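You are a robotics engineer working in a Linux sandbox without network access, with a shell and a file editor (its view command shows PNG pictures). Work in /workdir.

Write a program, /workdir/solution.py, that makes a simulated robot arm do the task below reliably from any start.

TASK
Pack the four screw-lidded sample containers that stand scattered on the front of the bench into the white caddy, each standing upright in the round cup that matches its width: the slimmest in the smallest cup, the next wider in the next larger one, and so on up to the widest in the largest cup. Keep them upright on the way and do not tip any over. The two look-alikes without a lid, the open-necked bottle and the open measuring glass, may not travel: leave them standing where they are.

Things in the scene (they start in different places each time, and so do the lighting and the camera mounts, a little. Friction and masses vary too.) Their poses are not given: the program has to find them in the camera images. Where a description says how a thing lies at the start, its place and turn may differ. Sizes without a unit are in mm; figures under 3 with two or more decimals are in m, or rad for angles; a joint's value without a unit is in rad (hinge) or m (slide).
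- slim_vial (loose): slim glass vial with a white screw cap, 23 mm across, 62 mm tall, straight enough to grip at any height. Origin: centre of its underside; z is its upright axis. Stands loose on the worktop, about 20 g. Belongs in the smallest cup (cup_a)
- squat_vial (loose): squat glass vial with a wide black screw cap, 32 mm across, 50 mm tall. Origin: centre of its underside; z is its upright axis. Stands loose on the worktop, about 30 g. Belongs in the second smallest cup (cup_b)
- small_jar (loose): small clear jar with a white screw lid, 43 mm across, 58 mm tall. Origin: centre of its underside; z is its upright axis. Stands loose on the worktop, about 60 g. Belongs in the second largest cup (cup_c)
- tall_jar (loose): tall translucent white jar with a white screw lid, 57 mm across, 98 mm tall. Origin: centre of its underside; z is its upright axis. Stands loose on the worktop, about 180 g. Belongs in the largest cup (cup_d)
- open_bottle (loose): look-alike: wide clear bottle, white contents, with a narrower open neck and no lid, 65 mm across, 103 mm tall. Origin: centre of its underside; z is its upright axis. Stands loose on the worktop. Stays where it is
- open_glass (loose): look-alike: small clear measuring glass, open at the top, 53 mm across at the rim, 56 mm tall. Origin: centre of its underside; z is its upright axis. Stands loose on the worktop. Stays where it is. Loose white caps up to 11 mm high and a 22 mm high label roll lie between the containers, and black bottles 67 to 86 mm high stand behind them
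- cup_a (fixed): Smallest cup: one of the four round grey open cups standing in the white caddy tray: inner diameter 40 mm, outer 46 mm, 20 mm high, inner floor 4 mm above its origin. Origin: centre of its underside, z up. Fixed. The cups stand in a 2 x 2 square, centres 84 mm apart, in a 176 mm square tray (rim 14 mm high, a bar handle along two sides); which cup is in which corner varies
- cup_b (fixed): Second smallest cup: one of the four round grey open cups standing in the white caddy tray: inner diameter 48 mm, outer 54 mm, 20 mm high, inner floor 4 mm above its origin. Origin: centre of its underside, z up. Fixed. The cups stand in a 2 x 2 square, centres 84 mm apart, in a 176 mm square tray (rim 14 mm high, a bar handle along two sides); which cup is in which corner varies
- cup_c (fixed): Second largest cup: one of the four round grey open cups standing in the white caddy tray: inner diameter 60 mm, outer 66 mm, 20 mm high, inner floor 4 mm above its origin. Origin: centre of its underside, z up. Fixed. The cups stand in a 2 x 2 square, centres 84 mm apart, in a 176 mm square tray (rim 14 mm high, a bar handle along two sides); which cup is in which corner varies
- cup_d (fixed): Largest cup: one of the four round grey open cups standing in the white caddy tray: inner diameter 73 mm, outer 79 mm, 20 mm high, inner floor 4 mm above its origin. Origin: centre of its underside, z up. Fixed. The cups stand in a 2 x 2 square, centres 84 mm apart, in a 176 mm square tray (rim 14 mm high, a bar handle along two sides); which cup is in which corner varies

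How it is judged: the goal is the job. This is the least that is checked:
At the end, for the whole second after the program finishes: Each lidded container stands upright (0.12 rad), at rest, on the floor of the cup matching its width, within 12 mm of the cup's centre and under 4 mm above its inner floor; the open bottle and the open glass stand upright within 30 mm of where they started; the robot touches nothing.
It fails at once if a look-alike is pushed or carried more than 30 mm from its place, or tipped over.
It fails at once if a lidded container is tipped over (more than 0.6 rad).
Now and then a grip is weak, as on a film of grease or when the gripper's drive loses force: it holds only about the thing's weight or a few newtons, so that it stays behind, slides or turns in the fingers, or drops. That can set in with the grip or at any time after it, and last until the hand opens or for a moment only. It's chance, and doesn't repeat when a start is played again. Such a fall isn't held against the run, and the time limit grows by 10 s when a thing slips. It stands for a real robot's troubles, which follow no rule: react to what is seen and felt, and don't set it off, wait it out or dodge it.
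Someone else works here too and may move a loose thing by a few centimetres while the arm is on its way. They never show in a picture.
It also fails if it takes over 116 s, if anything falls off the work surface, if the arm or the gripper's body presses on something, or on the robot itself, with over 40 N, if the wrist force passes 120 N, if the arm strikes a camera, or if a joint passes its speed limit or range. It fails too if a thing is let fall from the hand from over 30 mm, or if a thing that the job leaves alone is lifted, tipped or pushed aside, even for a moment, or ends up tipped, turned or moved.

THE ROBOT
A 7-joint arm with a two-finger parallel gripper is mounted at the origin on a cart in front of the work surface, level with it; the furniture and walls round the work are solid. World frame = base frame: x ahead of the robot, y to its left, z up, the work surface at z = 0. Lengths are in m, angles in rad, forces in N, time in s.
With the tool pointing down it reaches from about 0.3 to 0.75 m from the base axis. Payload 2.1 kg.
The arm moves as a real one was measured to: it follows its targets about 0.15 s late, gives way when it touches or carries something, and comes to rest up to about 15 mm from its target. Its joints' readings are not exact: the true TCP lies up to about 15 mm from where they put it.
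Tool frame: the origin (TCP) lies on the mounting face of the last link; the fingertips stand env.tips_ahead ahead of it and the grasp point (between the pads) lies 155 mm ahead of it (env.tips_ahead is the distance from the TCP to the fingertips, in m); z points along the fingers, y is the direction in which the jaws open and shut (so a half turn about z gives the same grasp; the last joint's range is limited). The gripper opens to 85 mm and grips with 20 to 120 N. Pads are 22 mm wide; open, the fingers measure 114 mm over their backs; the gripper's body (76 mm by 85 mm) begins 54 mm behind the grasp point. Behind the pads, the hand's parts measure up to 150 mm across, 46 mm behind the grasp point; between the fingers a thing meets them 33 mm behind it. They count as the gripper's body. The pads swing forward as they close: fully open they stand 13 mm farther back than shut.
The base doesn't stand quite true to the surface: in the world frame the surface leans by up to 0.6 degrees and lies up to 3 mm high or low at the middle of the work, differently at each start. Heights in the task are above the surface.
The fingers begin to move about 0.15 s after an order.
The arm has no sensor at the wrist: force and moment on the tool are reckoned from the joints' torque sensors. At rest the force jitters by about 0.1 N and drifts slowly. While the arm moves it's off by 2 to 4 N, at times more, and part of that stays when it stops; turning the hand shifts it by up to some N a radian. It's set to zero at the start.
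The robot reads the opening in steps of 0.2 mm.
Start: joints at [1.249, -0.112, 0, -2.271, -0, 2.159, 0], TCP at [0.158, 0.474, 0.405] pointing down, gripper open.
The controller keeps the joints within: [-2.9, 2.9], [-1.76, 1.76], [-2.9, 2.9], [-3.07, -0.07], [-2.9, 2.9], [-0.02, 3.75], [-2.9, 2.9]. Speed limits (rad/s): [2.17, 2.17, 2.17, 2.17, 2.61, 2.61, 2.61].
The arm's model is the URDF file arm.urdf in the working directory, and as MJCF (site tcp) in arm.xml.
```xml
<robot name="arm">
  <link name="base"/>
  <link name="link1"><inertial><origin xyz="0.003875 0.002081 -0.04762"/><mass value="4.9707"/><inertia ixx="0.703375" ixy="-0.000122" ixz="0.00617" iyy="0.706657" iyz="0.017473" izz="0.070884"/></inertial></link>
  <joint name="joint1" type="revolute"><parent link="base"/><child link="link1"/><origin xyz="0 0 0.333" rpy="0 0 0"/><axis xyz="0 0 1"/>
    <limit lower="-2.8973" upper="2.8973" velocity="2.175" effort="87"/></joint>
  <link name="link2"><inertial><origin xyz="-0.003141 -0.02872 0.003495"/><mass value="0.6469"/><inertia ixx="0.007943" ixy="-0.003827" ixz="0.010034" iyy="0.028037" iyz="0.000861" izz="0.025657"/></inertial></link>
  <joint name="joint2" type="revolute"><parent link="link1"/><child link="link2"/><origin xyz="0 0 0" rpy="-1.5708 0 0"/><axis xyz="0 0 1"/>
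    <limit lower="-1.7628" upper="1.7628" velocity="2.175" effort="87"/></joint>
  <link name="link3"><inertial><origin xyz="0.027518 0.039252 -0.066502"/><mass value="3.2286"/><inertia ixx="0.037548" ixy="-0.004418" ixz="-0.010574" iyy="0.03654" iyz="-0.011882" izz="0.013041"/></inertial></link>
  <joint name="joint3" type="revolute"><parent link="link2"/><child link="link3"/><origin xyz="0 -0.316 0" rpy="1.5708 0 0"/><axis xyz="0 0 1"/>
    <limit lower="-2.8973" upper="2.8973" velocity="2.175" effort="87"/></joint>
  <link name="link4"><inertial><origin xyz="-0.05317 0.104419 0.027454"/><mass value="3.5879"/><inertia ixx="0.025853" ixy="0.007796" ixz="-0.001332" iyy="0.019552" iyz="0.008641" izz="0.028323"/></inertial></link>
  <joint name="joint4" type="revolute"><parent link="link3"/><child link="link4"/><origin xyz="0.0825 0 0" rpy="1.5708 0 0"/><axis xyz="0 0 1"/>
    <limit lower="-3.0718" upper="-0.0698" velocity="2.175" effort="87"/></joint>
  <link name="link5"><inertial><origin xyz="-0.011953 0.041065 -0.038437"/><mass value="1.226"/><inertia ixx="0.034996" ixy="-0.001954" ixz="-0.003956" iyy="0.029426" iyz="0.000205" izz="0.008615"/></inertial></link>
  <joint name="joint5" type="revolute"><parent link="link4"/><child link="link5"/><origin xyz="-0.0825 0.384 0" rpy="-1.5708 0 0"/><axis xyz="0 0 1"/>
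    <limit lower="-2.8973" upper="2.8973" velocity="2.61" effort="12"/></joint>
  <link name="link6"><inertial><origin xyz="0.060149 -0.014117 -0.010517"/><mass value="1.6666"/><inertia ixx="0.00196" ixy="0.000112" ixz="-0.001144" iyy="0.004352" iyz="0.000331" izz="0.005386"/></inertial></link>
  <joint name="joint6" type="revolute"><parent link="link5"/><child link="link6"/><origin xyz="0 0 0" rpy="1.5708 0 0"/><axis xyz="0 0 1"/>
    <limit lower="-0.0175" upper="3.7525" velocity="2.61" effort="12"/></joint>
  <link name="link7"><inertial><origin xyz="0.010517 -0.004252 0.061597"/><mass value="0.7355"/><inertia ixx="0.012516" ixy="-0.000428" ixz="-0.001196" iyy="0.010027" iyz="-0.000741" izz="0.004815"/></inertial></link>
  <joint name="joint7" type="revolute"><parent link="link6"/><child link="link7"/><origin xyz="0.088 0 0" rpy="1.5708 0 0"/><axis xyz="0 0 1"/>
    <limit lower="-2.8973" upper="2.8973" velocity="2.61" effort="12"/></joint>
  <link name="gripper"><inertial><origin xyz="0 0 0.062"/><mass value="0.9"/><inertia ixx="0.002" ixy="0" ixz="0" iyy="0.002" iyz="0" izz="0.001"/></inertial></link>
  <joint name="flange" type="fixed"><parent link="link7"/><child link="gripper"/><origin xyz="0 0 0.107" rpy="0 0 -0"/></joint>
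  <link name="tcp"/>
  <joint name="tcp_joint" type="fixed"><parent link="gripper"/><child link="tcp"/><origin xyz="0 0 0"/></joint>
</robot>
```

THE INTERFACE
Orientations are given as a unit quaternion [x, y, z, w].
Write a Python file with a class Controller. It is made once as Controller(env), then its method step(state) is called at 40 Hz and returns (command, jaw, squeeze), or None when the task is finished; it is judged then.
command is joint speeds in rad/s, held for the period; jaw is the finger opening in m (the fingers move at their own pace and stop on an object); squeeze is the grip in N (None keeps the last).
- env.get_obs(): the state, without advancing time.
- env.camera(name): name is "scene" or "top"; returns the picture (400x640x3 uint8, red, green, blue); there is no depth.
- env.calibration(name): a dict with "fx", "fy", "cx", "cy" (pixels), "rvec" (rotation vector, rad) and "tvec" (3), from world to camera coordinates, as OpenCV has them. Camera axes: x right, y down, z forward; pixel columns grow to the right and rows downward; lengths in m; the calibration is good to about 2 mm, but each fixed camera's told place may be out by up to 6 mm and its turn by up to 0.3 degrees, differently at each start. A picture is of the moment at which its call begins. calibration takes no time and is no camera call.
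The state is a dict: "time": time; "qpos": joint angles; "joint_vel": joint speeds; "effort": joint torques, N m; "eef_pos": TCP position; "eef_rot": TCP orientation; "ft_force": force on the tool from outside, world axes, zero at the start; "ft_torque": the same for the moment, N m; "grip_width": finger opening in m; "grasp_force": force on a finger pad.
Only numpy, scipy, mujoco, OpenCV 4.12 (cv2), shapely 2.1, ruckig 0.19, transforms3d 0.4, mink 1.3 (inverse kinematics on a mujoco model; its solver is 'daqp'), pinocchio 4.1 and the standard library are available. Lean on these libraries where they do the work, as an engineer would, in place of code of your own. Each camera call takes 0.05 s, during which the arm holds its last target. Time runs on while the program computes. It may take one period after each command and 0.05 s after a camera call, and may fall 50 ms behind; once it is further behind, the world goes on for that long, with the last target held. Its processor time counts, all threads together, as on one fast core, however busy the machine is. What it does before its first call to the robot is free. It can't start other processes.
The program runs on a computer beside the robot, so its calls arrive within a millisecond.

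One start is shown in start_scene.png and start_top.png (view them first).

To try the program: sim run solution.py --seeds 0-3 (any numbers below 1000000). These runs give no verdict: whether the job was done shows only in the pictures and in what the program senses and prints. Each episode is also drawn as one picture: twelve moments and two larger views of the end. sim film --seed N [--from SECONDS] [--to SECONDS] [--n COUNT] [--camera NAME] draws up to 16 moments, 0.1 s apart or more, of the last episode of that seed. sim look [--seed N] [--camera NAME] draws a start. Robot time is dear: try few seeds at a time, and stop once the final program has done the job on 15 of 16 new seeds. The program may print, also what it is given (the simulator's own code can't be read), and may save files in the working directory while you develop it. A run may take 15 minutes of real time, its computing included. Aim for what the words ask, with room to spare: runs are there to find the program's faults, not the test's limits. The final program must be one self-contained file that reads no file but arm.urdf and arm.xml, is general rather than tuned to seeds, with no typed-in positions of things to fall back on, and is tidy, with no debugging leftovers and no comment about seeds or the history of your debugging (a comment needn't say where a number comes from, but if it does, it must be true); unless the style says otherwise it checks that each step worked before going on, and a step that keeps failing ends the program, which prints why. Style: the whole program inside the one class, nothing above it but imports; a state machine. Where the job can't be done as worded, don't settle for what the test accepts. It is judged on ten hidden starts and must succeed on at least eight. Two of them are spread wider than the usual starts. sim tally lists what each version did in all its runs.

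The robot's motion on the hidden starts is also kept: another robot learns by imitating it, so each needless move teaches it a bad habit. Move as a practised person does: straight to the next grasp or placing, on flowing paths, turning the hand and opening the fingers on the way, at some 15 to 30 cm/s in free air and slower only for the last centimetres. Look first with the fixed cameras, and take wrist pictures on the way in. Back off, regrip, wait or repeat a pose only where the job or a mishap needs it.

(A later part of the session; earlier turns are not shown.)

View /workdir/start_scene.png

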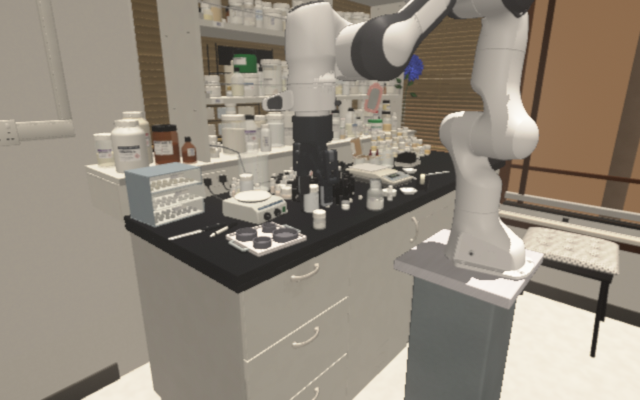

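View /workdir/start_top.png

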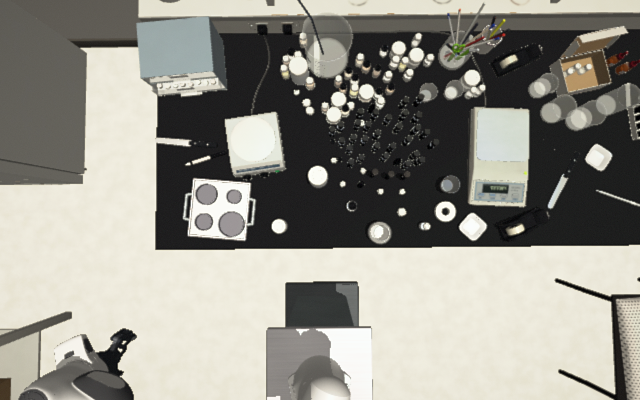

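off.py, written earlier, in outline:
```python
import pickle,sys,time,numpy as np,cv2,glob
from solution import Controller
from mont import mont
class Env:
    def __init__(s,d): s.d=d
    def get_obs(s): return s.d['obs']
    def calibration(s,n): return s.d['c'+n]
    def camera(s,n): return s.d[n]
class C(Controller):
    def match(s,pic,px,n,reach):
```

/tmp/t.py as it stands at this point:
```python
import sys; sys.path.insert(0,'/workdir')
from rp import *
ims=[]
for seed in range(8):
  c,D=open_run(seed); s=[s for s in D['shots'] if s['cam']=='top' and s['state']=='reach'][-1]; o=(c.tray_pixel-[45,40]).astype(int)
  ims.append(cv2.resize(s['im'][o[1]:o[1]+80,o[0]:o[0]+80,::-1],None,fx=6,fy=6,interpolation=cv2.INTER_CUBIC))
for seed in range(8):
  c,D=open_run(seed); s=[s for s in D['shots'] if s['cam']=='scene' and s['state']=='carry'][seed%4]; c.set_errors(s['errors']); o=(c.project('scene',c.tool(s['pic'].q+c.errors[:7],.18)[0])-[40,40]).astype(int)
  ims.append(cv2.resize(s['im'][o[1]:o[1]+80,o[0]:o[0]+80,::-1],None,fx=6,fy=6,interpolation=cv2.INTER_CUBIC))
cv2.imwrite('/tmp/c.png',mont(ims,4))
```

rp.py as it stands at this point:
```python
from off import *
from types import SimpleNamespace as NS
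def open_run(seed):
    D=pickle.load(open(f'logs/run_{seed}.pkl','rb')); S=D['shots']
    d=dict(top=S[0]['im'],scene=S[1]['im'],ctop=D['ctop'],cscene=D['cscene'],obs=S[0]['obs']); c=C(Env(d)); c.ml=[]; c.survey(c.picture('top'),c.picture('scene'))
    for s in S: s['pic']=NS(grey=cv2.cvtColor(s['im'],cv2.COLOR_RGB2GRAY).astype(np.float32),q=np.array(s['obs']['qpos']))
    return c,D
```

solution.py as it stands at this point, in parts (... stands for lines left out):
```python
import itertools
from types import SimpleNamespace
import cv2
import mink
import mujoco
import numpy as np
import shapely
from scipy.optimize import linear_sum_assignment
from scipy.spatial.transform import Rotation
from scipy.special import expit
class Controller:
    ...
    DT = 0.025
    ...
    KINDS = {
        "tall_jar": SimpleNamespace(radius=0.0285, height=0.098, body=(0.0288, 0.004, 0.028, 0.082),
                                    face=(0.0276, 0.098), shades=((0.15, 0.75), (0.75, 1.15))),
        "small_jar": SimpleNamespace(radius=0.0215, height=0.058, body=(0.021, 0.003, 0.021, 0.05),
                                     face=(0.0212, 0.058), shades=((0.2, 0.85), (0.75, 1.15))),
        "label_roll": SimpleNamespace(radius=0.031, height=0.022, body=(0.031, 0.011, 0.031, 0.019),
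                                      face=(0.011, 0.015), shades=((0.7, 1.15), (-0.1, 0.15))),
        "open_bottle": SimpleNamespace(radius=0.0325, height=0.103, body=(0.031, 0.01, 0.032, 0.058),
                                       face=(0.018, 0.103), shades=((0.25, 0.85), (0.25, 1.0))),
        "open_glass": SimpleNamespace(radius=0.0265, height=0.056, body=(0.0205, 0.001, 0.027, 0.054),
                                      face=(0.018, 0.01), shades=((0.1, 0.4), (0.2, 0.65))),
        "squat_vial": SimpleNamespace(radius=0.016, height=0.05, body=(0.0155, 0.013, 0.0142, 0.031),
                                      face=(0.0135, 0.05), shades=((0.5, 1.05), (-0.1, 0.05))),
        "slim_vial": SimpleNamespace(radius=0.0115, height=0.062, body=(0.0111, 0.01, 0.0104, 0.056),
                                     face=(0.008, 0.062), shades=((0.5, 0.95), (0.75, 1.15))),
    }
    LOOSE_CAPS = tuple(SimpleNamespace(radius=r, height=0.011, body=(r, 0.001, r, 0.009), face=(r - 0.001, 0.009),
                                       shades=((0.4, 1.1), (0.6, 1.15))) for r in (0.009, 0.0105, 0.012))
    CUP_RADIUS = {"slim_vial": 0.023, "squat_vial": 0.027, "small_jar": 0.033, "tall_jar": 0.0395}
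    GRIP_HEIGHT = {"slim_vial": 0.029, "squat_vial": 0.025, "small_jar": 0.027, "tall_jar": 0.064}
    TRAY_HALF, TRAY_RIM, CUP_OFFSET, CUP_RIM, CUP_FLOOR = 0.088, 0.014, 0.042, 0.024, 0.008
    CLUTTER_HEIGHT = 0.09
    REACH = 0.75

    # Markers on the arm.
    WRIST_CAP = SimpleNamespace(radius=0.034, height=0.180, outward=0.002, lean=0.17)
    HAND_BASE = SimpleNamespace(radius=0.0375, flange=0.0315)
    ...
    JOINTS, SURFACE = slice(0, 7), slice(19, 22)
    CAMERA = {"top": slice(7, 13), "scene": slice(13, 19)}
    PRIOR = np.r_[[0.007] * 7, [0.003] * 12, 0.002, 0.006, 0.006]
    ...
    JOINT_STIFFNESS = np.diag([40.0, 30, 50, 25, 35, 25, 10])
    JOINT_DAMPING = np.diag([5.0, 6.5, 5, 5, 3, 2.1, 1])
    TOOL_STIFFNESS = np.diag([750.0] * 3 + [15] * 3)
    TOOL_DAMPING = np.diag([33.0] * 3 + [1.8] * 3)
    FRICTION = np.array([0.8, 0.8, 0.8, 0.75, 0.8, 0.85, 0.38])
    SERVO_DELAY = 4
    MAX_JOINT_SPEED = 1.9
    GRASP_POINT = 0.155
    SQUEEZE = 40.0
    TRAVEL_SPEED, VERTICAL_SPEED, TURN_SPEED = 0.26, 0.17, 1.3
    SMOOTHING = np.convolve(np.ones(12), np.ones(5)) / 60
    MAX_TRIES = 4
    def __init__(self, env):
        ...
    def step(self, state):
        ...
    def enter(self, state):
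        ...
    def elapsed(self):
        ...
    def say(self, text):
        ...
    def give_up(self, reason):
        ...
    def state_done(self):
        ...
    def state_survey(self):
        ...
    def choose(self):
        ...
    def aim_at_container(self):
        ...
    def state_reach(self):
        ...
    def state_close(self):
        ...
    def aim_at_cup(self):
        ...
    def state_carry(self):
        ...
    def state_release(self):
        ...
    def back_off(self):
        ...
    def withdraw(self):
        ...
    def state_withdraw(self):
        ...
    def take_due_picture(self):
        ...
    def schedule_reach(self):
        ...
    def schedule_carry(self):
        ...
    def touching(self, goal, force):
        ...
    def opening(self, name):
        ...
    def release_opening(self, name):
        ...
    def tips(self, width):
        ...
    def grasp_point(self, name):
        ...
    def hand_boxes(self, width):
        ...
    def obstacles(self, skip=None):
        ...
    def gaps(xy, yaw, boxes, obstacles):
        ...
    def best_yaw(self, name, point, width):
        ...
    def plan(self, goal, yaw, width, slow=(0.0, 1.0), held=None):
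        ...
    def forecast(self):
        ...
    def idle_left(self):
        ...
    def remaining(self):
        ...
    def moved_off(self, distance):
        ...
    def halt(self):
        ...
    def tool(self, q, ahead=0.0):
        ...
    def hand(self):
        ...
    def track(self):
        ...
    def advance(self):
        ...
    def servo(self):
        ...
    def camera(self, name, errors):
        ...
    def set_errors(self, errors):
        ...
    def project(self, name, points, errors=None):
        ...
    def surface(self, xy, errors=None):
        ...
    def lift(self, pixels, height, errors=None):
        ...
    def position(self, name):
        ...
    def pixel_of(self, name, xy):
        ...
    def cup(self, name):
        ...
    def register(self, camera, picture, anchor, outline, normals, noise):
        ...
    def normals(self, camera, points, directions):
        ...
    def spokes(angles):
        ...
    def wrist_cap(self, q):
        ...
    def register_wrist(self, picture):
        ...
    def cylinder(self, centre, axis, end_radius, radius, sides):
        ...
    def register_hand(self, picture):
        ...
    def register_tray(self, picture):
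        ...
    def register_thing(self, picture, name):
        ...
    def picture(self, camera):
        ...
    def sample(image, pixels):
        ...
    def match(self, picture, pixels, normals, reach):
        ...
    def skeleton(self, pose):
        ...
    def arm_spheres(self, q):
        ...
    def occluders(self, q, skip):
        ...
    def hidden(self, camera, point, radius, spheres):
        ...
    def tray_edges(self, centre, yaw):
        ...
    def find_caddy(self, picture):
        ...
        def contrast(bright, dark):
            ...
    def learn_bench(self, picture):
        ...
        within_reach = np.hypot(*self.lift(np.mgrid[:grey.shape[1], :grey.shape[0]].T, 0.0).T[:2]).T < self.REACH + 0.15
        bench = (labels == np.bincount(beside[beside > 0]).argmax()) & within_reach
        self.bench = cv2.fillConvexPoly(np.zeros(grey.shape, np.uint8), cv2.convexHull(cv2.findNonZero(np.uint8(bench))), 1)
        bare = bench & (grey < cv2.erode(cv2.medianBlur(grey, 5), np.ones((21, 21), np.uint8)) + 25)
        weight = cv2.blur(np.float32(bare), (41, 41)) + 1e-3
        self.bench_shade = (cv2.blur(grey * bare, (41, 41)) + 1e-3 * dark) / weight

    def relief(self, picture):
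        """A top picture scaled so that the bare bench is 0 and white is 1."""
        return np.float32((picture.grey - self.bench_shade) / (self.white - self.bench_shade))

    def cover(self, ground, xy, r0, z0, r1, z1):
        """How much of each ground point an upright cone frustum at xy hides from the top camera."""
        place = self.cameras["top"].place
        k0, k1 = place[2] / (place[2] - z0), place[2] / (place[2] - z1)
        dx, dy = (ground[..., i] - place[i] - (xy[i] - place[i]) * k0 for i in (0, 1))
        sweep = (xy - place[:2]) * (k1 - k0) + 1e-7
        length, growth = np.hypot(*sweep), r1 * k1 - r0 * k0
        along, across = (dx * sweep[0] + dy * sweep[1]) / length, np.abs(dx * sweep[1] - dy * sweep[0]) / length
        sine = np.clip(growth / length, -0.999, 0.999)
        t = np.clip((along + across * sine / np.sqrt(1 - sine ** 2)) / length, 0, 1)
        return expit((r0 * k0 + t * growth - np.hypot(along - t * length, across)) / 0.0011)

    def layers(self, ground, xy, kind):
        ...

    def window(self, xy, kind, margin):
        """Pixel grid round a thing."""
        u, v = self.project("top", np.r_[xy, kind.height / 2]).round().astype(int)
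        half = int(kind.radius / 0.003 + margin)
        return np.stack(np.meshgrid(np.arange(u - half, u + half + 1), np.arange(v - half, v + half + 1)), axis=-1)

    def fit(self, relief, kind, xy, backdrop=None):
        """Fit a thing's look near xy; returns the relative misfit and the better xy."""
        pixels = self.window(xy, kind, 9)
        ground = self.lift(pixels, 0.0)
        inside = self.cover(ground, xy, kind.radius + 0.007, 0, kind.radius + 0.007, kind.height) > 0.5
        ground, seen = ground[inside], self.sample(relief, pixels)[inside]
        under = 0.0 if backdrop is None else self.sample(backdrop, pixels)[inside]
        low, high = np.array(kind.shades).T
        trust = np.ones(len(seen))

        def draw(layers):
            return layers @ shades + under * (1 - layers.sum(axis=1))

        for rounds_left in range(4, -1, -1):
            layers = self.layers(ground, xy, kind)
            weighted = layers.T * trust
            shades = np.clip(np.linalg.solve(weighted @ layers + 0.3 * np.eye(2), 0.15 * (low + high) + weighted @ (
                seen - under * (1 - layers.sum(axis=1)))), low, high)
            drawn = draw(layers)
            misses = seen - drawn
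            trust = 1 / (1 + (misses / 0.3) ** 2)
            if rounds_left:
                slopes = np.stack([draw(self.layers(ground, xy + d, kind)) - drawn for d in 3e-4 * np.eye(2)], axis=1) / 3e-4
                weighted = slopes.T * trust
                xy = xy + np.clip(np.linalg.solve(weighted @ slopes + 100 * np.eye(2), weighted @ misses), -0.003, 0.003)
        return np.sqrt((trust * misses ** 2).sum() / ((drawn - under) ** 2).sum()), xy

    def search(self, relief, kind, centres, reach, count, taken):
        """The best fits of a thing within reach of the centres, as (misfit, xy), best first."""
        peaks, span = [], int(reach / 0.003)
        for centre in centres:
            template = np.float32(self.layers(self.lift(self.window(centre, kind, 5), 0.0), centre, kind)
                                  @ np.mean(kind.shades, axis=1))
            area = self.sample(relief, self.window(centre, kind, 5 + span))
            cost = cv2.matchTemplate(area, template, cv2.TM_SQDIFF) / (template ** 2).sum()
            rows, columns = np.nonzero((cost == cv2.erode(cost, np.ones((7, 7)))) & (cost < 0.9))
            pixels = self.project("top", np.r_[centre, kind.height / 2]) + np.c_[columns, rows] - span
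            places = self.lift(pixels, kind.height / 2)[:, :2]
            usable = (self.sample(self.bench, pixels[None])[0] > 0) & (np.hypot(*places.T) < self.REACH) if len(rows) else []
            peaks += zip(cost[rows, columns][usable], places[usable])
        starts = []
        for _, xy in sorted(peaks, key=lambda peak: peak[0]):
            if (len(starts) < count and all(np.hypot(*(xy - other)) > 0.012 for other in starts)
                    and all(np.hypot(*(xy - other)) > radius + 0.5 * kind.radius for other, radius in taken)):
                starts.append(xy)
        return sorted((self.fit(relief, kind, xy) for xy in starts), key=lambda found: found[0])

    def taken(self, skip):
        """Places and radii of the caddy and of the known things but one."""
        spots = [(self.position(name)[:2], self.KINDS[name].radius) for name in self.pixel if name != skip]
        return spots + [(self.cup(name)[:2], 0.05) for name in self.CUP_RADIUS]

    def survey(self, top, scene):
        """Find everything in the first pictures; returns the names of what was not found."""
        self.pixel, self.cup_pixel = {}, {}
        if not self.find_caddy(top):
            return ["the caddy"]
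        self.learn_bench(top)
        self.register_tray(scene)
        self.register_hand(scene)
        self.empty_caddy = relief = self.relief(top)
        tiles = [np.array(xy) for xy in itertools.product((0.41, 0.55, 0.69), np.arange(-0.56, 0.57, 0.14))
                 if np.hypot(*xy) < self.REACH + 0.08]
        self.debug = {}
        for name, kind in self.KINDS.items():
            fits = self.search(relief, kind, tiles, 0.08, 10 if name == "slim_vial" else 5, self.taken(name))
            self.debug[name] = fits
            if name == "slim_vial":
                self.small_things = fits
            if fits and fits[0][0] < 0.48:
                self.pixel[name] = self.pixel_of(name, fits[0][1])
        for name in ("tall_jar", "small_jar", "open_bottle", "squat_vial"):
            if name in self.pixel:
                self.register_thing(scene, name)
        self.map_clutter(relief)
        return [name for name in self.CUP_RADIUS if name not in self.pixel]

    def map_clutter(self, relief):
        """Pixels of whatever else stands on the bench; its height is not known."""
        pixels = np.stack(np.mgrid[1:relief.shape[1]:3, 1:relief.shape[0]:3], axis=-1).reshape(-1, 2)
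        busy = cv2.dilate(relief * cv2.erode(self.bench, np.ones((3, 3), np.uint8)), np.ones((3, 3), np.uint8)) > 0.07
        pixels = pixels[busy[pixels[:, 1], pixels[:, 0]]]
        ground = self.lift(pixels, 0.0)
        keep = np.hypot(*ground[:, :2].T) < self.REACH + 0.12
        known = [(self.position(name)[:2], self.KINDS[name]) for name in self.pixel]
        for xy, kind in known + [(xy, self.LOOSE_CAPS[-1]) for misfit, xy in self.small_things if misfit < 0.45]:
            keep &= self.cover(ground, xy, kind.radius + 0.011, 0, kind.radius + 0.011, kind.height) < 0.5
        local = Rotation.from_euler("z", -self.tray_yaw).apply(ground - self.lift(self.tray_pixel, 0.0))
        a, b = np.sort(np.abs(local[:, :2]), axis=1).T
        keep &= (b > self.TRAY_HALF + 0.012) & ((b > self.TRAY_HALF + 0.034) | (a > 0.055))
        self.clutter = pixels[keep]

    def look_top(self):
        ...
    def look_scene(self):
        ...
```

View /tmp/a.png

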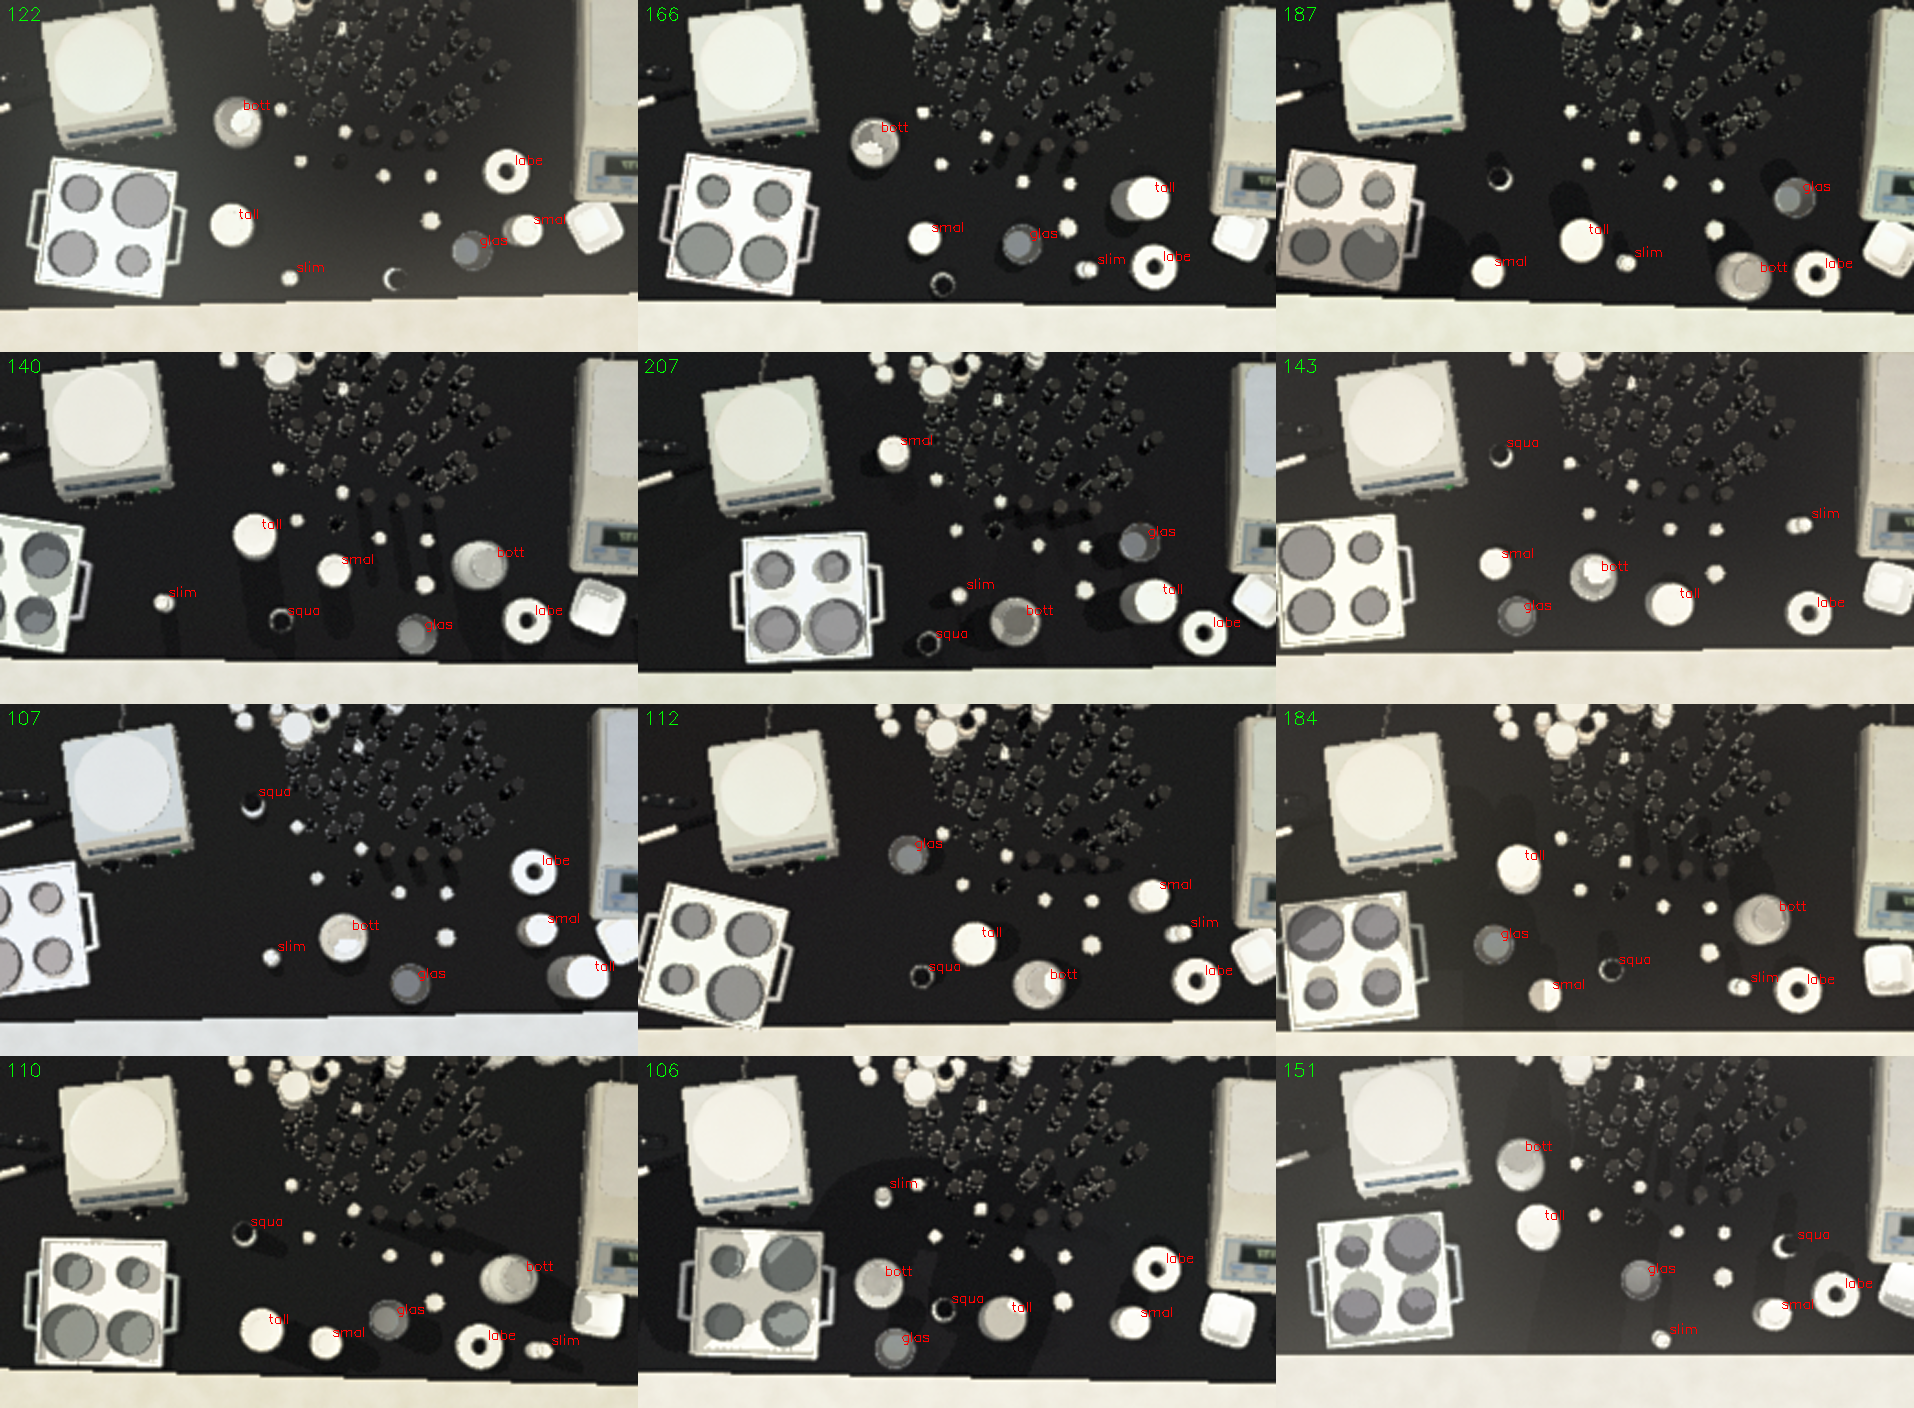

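```bash
cd /workdir; python - <<'E'
s=open('solution.py').read()
a=s.index("    def relief(self"); b=s.index("    def cover(self")
s=s[:a]+'''    def relief(self, picture):
        """A top picture scaled so that the bare bench is 0 and white is 1, and where it shows the bench."""
        clear = self.bench.copy()
        spheres = self.arm_spheres(picture.q)
        top = self.cameras["top"]
        for pixel, (_, _, z, radius) in zip(self.project("top", spheres[:, :3]), spheres):
            cv2.circle(clear, pixel.round().astype(int), int(2 + radius * top.focal[0] / (top.place[2] - z)), 0, -1)
        return SimpleNamespace(shade=np.float32((picture.grey - self.bench_shade) / (self.white - self.bench_shade)),
                               clear=np.float32(clear))

'''+s[b:]
a=s.index("    def fit(self"); b=s.index("    def taken(self")
s=s[:a]+'''    def fit(self, relief, kind, xy, backdrop=None):
        """Fit a thing's look near xy; returns the relative misfit and the better xy."""
        pixels = self.window(xy, kind, 9)
        ground = self.lift(pixels, 0.0)
        inside = self.cover(ground, xy, kind.radius + 0.007, 0, kind.radius + 0.007, kind.height) > 0.5
        usable = inside & (self.sample(relief.clear, pixels) > 0.5)
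        if usable.sum() < 0.55 * inside.sum():
            return np.inf, xy
        ground, seen = ground[usable], self.sample(relief.shade, pixels)[usable]
        under = 0.0 if backdrop is None else self.sample(backdrop.shade, pixels)[usable]
        low, high = np.array(kind.shades).T
        trust = np.ones(len(seen))

        def draw(layers):
            return layers @ shades + under * (1 - layers.sum(axis=1))

        def energy(values):
            image = np.zeros(usable.shape)
            image[usable] = values
            return (cv2.GaussianBlur(image, (5, 5), kind.blur) ** 2).sum()

        for rounds_left in range(4, -1, -1):
            layers = self.layers(ground, xy, kind)
            weighted = layers.T * trust
            shades = np.clip(np.linalg.solve(weighted @ layers + 0.3 * np.eye(2), 0.15 * (low + high) + weighted @ (
                seen - under * (1 - layers.sum(axis=1)))), low, high)
            drawn = draw(layers)
            misses = seen - drawn
            trust = 1 / (1 + (misses / 0.3) ** 2)
            if rounds_left:
                slopes = np.stack([draw(self.layers(ground, xy + d, kind)) - drawn for d in 3e-4 * np.eye(2)], axis=1) / 3e-4
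                weighted = slopes.T * trust
                xy = xy + np.clip(np.linalg.solve(weighted @ slopes + 100 * np.eye(2), weighted @ misses), -0.003, 0.003)
        return np.sqrt(energy(np.sqrt(trust) * misses) / (energy(drawn - under) + 1e-9)), xy

    def search(self, relief, kind, centres, reach, count, taken):
        """The best fits of a thing within reach of the centres, as (misfit, xy), best first."""
        peaks, span = [], int(reach / 0.003)
        shade = cv2.GaussianBlur(relief.shade * relief.clear, (5, 5), 0.8)
        for centre in centres:
            template = self.layers(self.lift(self.window(centre, kind, 5), 0.0), centre, kind) @ np.mean(kind.shades, axis=1)
            template = cv2.GaussianBlur(np.float32(template), (5, 5), 0.8)
            area = self.sample(shade, self.window(centre, kind, 5 + span))
            cost = cv2.matchTemplate(area, template, cv2.TM_SQDIFF) / (template ** 2).sum()
            rows, columns = np.nonzero((cost == cv2.erode(cost, np.ones((7, 7)))) & (cost < 0.9))
            pixels = self.project("top", np.r_[centre, kind.height / 2]) + np.c_[columns, rows] - span
            peaks += zip(cost[rows, columns], self.lift(pixels, kind.height / 2)[:, :2])
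        starts = []
        for _, xy in sorted(peaks, key=lambda peak: peak[0]):
            if (len(starts) < count and np.hypot(*xy) < self.REACH
                    and all(np.hypot(*(xy - other)) > 0.015 for other in starts)
                    and all(np.hypot(*(xy - other)) > radius + 0.5 * kind.radius for other, radius in taken)):
                starts.append(xy)
        return sorted((self.fit(relief, kind, xy) for xy in starts), key=lambda found: found[0])

'''+s[b:]
a=s.index("    KINDS = {"); b=s.index("    CUP_RADIUS =")
s=s[:a]+'''    KINDS = {
        "tall_jar": SimpleNamespace(radius=0.0285, height=0.098, body=(0.0288, 0.004, 0.028, 0.082), blur=0.3,
                                    face=(0.0276, 0.098), shades=((0.15, 0.75), (0.45, 1.2))),
        "small_jar": SimpleNamespace(radius=0.0215, height=0.058, body=(0.021, 0.003, 0.021, 0.05), blur=0.3,
                                     face=(0.0212, 0.058), shades=((0.2, 0.85), (0.45, 1.2))),
        "label_roll": SimpleNamespace(radius=0.031, height=0.022, body=(0.031, 0.011, 0.031, 0.019), blur=0.3,
                                      face=(0.011, 0.015), shades=((0.45, 1.2), (-0.1, 0.15))),
        "open_bottle": SimpleNamespace(radius=0.0325, height=0.103, body=(0.031, 0.01, 0.032, 0.058), blur=0.3,
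                                       face=(0.018, 0.103), shades=((0.25, 0.85), (0.25, 1.0))),
        "open_glass": SimpleNamespace(radius=0.0265, height=0.056, body=(0.0205, 0.001, 0.027, 0.054), blur=0.8,
                                      face=(0.018, 0.01), shades=((0.1, 0.4), (0.2, 0.65))),
        "squat_vial": SimpleNamespace(radius=0.016, height=0.05, body=(0.0155, 0.013, 0.0142, 0.031), blur=0.9,
                                      face=(0.0135, 0.05), shades=((0.45, 1.1), (-0.08, 0.03))),
        "slim_vial": SimpleNamespace(radius=0.0115, height=0.062, body=(0.0111, 0.01, 0.0104, 0.056), blur=0.3,
                                     face=(0.008, 0.062), shades=((0.35, 0.95), (0.45, 1.2))),
    }
    LOOSE_CAPS = tuple(SimpleNamespace(radius=r, height=0.011, body=(r, 0.001, r, 0.009), blur=0.3,
                                       face=(r - 0.001, 0.009), shades=((0.3, 1.1), (0.45, 1.2)))
                       for r in (0.009, 0.0105, 0.012))
'''+s[b:]
s=s.replace("10 if name == \"slim_vial\" else 5","10 if kind.radius < 0.02 else 5")
s=s.replace("relief.shape","relief.shade.shape").replace("relief * cv2.erode(self.bench, np.ones((3, 3), np.uint8))","relief.shade * relief.clear")
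open('solution.py','w').write(s)
E
cat > marg.py <<'E'
from off import *
from multiprocessing import Pool
def f(seed):
    c,d=load(seed); o={}
    for n,v in c.debug.items():
        o[n]=(v[0][0],min([m for m,xy in v[1:] if np.hypot(*(xy-v[0][1]))>.02]+[9]))
    rel=c.empty_caddy; r=[]; raw=[]
    for m,xy in c.debug['slim_vial']:
        if m<.45:
            px=c.project('top',np.r_[xy,.035]); cp=[c.fit(rel,k,c.lift(px,.005)[:2])[0] for k in c.LOOSE_CAPS]; r.append(m/min(cp)); raw.append((m,min(cp),int(np.argmin(cp))))
    o['ratio']=(r[0],min(r[1:])); o['prod']=(r[0]*raw[0][0],min(a*b[0] for a,b in zip(r[1:],raw[1:])))
    return seed,o,raw
if __name__=='__main__':
    R=Pool(4).map(f,list(range(24))+list(range(100,220)))
    for n in R[0][1]:
        a=np.array([r[1][n] for r in R]); k=np.argsort(a[:,1]/a[:,0])[:4]
        print(n,'best',np.percentile(a[:,0],[0,50,95,100]),'second',np.percentile(a[:,1],[0,5,50]),[(R[i][0],*a[i].round(2).tolist()) for i in k])
    print(np.array(R[0][2]).T)
E
python marg.py
```

```text
tall_jar best [0.04 0.05 0.07 0.1 ] second [0.13 0.16 0.18] [(151, 0.09, 0.17), (199, 0.09, 0.17), (106, 0.1, 0.18), (154, 0.08, 0.16)]
small_jar best [0.04 0.06 0.08 0.14] second [0.21 0.22 0.28] [(184, 0.14, 0.28), (122, 0.09, 0.22), (151, 0.1, 0.24), (173, 0.08, 0.22)]
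label_roll best [0.06 0.08 0.1  0.11] second [0.2  0.21 0.25] [(171, 0.11, 0.21), (116, 0.09, 0.2), (160, 0.1, 0.23), (193, 0.1, 0.24)]
open_bottle best [0.06 0.14 0.2  0.26] second [0.18 0.19 0.35] [(121, 0.18, 0.19), (127, 0.17, 0.19), (148, 0.19, 0.2), (174, 0.17, 0.19)]
open_glass best [0.05 0.09 0.13 0.19] second [0.33 0.34 0.54] [(151, 0.19, 0.33), (177, 0.19, 0.43), (154, 0.16, 0.53), (156, 0.11, 0.38)]
squat_vial best [0.04 0.11 0.31 0.49] second [0.42 0.45 0.49] [(187, 0.49, 0.49), (207, 0.45, 0.5), (140, 0.42, 0.47), (20, 0.34, 0.47)]
slim_vial best [0.06 0.11 0.14 0.16] second [0.15 0.16 0.19] [(143, 0.16, 0.18), (111, 0.14, 0.17), (106, 0.14, 0.17), (110, 0.12, 0.15)]
ratio best [0.33 0.67 1.14 1.28] second [0.75 0.83 0.95] [(177, 1.17, 0.82), (161, 1.28, 0.9), (121, 1.28, 0.92), (111, 1.14, 0.83)]
prod best [0.02 0.07 0.11 0.16] second [0.17 0.2  0.26] [(111, 0.16, 0.21), (151, 0.13, 0.17), (121, 0.14, 0.25), (207, 0.14, 0.25)]
[[0.09 0.19 0.22 0.22 0.22 0.24 0.25 0.25 0.44]
 [0.17 0.09 0.1  0.12 0.12 0.14 0.12 0.3  0.38]
 [2.   2.   0.   0.   0.   0.   0.   2.   1.  ]]
```

```bash
cd /workdir; cat > /tmp/t.py <<'E'
import sys; sys.path.insert(0,'/workdir')
from off import *
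ims=[]
for seed,u in [(187,None),(207,None),(140,None),(20,None),(101,None),(147,None),(13,None),(106,None)]:
    c,d=load(seed); k=c.KINDS['squat_vial']; F=c.debug['squat_vial'][:3]
    if seed==187: F=[c.fit(c.empty_caddy,k,c.lift(np.array([200+224/2.2-.5,110+178/2.2-.5]),.03)[:2])]+F[:2]; print(c.white, c.cameras['top'].place, c.cup_pixel)
    print(seed,F)
    for m,xy in F:
        px=c.window(xy,k,4); a=c.sample(c.empty_caddy.shade,px); b=c.layers(c.lift(px,0.),xy,k)@[.8,-.03]
        ims.append(cv2.resize(np.uint8(np.clip(np.hstack([a,b])*300+40,0,255)),(320,160),interpolation=cv2.INTER_NEAREST))
cv2.imwrite('/tmp/a.png',mont(ims,6))
E
python /tmp/t.py
```

View /tmp/a.png

```text
236.0 [ 0.47 -0.04  1.35] {'squat_vial': array([215.2 , 221.25]), 'tall_jar': array([242.27, 224.74]), 'slim_vial': array([246.05, 197.59]), 'small_jar': array([219.08, 194.14])}
187 [(np.float64(0.17490851657387435), array([0.56, 0.05])), (np.float64(0.4893452981848463), array([ 0.63, -0.28])), (np.float64(0.49041588611946285), array([ 0.68, -0.32]))]
207 [(np.float64(0.4475447326034205), array([ 0.43, -0.03])), (np.float64(0.5039766439356264), array([ 0.68, -0.31])), (np.float64(0.5045526835796645), array([ 0.63, -0.28]))]
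140 [(np.float64(0.420047898810224), array([ 0.45, -0.05])), (np.float64(0.47321166149015725), array([ 0.72, -0.07])), (np.float64(0.4900483036788559), array([ 0.68, -0.31]))]
20 [(np.float64(0.3365133310708275), array([ 0.48, -0.04])), (np.float64(0.47212796725643225), array([ 0.57, -0.27])), (np.float64(0.5251750007279523), array([ 0.67, -0.06]))]
101 [(np.float64(0.3089050286494791), array([0.47, 0.01])), (np.float64(0.49281006772829783), array([ 0.68, -0.31])), (np.float64(0.5102840805602232), array([ 0.62, -0.28]))]
147 [(np.float64(0.29684372984158464), array([ 0.48, -0.02])), (np.float64(0.5094065365721551), array([ 0.62, -0.28])), (np.float64(0.5123721073972742), array([ 0.68, -0.31]))]
13 [(np.float64(0.29168410280835594), array([0.48, 0.01])), (np.float64(0.48065742578878007), array([ 0.68, -0.32])), (np.float64(0.5113948114881874), array([ 0.72, -0.07]))]
106 [(np.float64(0.33047687409682613), array([ 0.48, -0.09])), (np.float64(0.48312000631769486), array([ 0.67, -0.31])), (np.float64(0.5015242601764572), array([ 0.73, -0.15]))]
```

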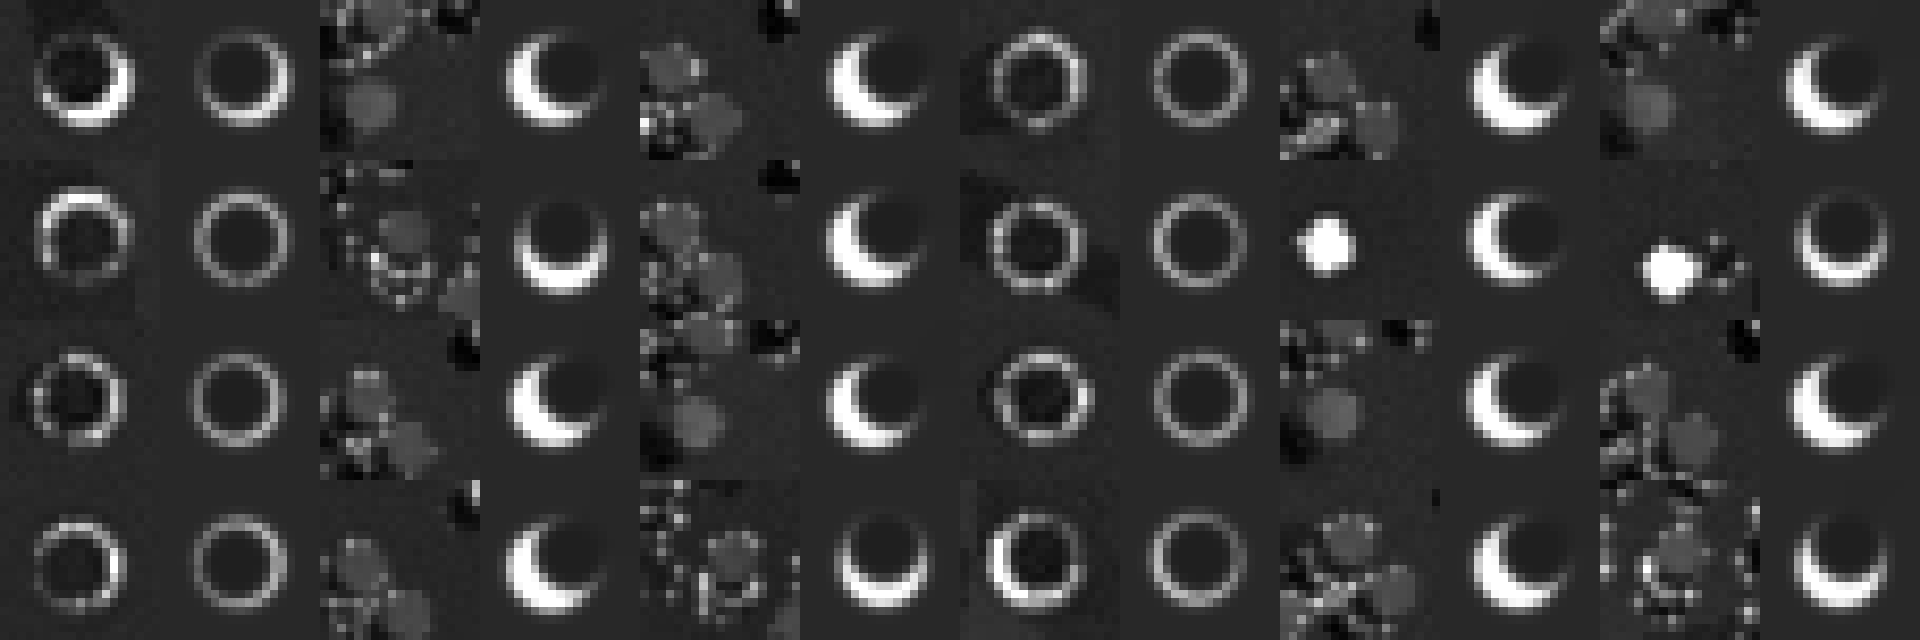

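```bash
cd /workdir; python - <<'E'
s=open('solution.py').read()
s=s.replace("""        return np.sqrt(energy(np.sqrt(trust) * misses) /""","""        counted = np.where(layers.sum(axis=1) > 0.2, 1.0, np.sqrt(trust))  # neighbours may show in the margin
        return np.sqrt(energy(counted * misses) /""")
s=s.replace("""            cost = cv2.matchTemplate(area, template, cv2.TM_SQDIFF) / (template ** 2).sum()
""","""            cost = cv2.matchTemplate(area, template, cv2.TM_SQDIFF)
            cost /= 2 * cv2.matchTemplate(area, template, cv2.TM_CCORR).clip(0) + cost
""").replace("(cost < 0.9))","(cost < 0.6))")
open('solution.py','w').write(s)
E
python marg.py
```

```text
tall_jar best [0.04 0.05 0.08 0.12] second [0.15 0.19 0.24] [(151, 0.12, 0.21), (154, 0.09, 0.19), (106, 0.12, 0.25), (163, 0.07, 0.17)]
small_jar best [0.04 0.06 0.09 0.15] second [0.23 0.25 0.29] [(184, 0.15, 0.29), (151, 0.11, 0.25), (122, 0.1, 0.24), (173, 0.09, 0.23)]
label_roll best [0.06 0.09 0.12 0.13] second [0.32 0.34 0.4 ] [(171, 0.13, 0.32), (193, 0.12, 0.36), (160, 0.12, 0.37), (214, 0.13, 0.41)]
open_bottle best [0.06 0.17 0.26 0.34] second [0.25 0.27 0.32] [(128, 0.34, 0.34), (3, 0.26, 0.27), (149, 0.25, 0.26), (170, 0.28, 0.29)]
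open_glass best [0.05 0.09 0.14 0.2 ] second [0.32 0.49 0.66] [(177, 0.19, 0.32), (151, 0.2, 0.53), (20, 0.16, 0.45), (140, 0.14, 0.44)]
squat_vial best [0.04 0.12 0.33 0.49] second [0.4  0.51 0.64] [(106, 0.39, 0.55), (146, 0.3, 0.49), (207, 0.49, 0.85), (203, 0.28, 0.51)]
slim_vial best [0.06 0.12 0.16 0.18] second [0.19 0.21 0.25] [(143, 0.18, 0.23), (216, 0.16, 0.22), (111, 0.16, 0.22), (151, 0.17, 0.25)]
ratio best [0.24 0.61 1.14 1.31] second [0.76 0.83 1.05] [(121, 1.31, 0.83), (205, 1.15, 0.81), (207, 1.31, 0.97), (111, 1.16, 0.85)]
prod best [0.02 0.07 0.12 0.18] second [0.27 0.3  0.4 ] [(151, 0.16, 0.27), (111, 0.18, 0.32), (207, 0.16, 0.33), (121, 0.16, 0.35)]
[[0.1  0.26 0.27 0.28 0.29 0.32 0.33 0.36 0.4 ]
 [0.21 0.1  0.13 0.1  0.12 0.16 0.14 0.37 0.44]
 [2.   2.   0.   0.   0.   0.   0.   1.   2.  ]]
```

```bash
cd /workdir; cat > /tmp/t.py <<'E'
import sys; sys.path.insert(0,'/workdir')
from rp import *
import copy
W={}; V={}
for seed in range(8):
  c,D=open_run(seed); L=D['log']
  for i in range(1,len(L)-9):
    if L[i]['state']=='carry' and L[i-1]['state']=='close': W.setdefault(L[i]['job'],[]).append((round(L[i]['obs']['grip_width']*1000,1),round(L[i+8]['obs']['grip_width']*1000,1),round(L[i+8]['obs']['grasp_force'])))
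  for s in D['shots'][2:]:
    if s['cam']!='top': continue
    c.set_errors(s['errors']); rel=c.relief(s['pic'])
    for n in c.CUP_RADIUS:
        k=copy.copy(c.KINDS[n]); 
        if n!='squat_vial': k.shades=(k.shades[0],(.8,1.2))
        k.blur=.9
        if c.hidden('top',c.cup(n)+[0,0,.04],k.radius+.008,c.arm_spheres(s['pic'].q)): continue
        m,xy=c.fit(rel,k,c.cup(n)[:2],c.empty_caddy); V.setdefault((n,n in s['packed']),[]).append((round(m,2),round(np.hypot(*(xy-c.cup(n)[:2]))*1000),seed))
for k,v in W.items(): print(k,v)
for k in sorted(V): print(k,[tuple(map(float,x)) for x in sorted(V[k])[::1 if not k[1] else -1][:9]],np.median(V[k],0),len(V[k]))
E
python /tmp/t.py
```

```text
squat_vial [(30.4, 29.6, 39), (28.2, 27.7, 43), (29.1, 29.1, 39), (29.1, 29.1, 39), (30.4, 29.6, 39), (28.4, 28.4, 39), (28.4, 28.4, 39), (28.0, 28.0, 39)]
slim_vial [(21.5, 21.1, 39), (21.5, 21.1, 40), (19.2, 19.0, 36), (21.5, 21.1, 39), (21.5, 20.8, 41), (21.5, 20.8, 39), (21.5, 21.1, 39), (21.5, 21.3, 40)]
tall_jar [(52.9, 52.9, 42), (52.9, 52.9, 43), (54.8, 53.8, 42), (52.6, 52.6, 43), (53.6, 53.6, 43), (51.9, 51.9, 43), (52.9, 52.9, 44), (53.1, 53.1, 42)]
small_jar [(38.1, 37.9, 41), (38.2, 38.1, 41), (38.1, 37.7, 41), (38.4, 38.2, 41), (39.1, 38.9, 40), (38.6, 38.6, 41), (39.1, 38.9, 40), (38.4, 38.2, 41)]
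('slim_vial', False) [(0.8, 6.0, 6.0), (0.81, 3.0, 3.0), (0.85, 3.0, 7.0), (0.9, 3.0, 3.0), (1.0, 3.0, 0.0), (1.0, 4.0, 1.0), (1.0, 4.0, 1.0), (1.0, 8.0, 2.0), (1.01, 5.0, 4.0)] [1.08 5.   4.  ] 28
('slim_vial', True) [(1.35, 3.0, 3.0), (1.24, 3.0, 3.0), (1.1, 3.0, 3.0), (1.08, 3.0, 3.0), (1.02, 9.0, 2.0), (1.01, 8.0, 2.0), (1.01, 8.0, 2.0), (1.01, 8.0, 2.0), (1.01, 8.0, 2.0)] [0.55 2.   2.  ] 23
('small_jar', False) [(0.79, 6.0, 6.0), (0.85, 5.0, 3.0), (0.9, 5.0, 7.0), (1.0, 4.0, 1.0), (1.0, 4.0, 1.0), (1.0, 5.0, 1.0), (1.0, 5.0, 1.0), (1.0, 6.0, 0.0), (1.0, 8.0, 2.0)] [1.01 6.   2.  ] 29
('small_jar', True) [(0.32, 1.0, 3.0), (0.3, 1.0, 3.0), (0.3, 1.0, 3.0), (0.29, 2.0, 4.0), (0.29, 1.0, 3.0), (0.29, 1.0, 3.0), (0.28, 1.0, 3.0), (0.26, 4.0, 2.0), (0.23, 3.0, 0.0)] [0.22 2.   4.  ] 22
('squat_vial', False) [(0.87, 5.0, 6.0), (0.92, 2.0, 7.0), (0.92, 2.0, 7.0), (0.92, 4.0, 5.0), (0.93, 2.0, 7.0), (0.96, 2.0, 7.0), (0.97, 0.0, 3.0), (0.97, 4.0, 1.0), (0.97, 4.0, 5.0)] [0.98 4.   4.5 ] 24
('squat_vial', True) [(0.33, 3.0, 2.0), (0.33, 3.0, 2.0), (0.32, 3.0, 2.0), (0.25, 4.0, 0.0), (0.24, 4.0, 0.0), (0.24, 4.0, 0.0), (0.24, 4.0, 0.0), (0.24, 4.0, 0.0), (0.24, 4.0, 0.0)] [0.23 3.   3.  ] 22
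('tall_jar', False) [(0.91, 5.0, 6.0), (0.94, 4.0, 7.0), (1.0, 4.0, 0.0), (1.0, 4.0, 1.0), (1.0, 4.0, 1.0), (1.0, 4.0, 1.0), (1.0, 4.0, 1.0), (1.0, 6.0, 2.0), (1.0, 6.0, 2.0)] [1.02 4.5  3.  ] 24
('tall_jar', True) [(0.21, 3.0, 4.0), (0.21, 2.0, 3.0), (0.21, 1.0, 0.0), (0.19, 3.0, 4.0), (0.19, 2.0, 2.0), (0.18, 3.0, 4.0), (0.18, 3.0, 4.0), (0.18, 3.0, 4.0), (0.18, 3.0, 4.0)] [0.14 2.   4.  ] 21
```

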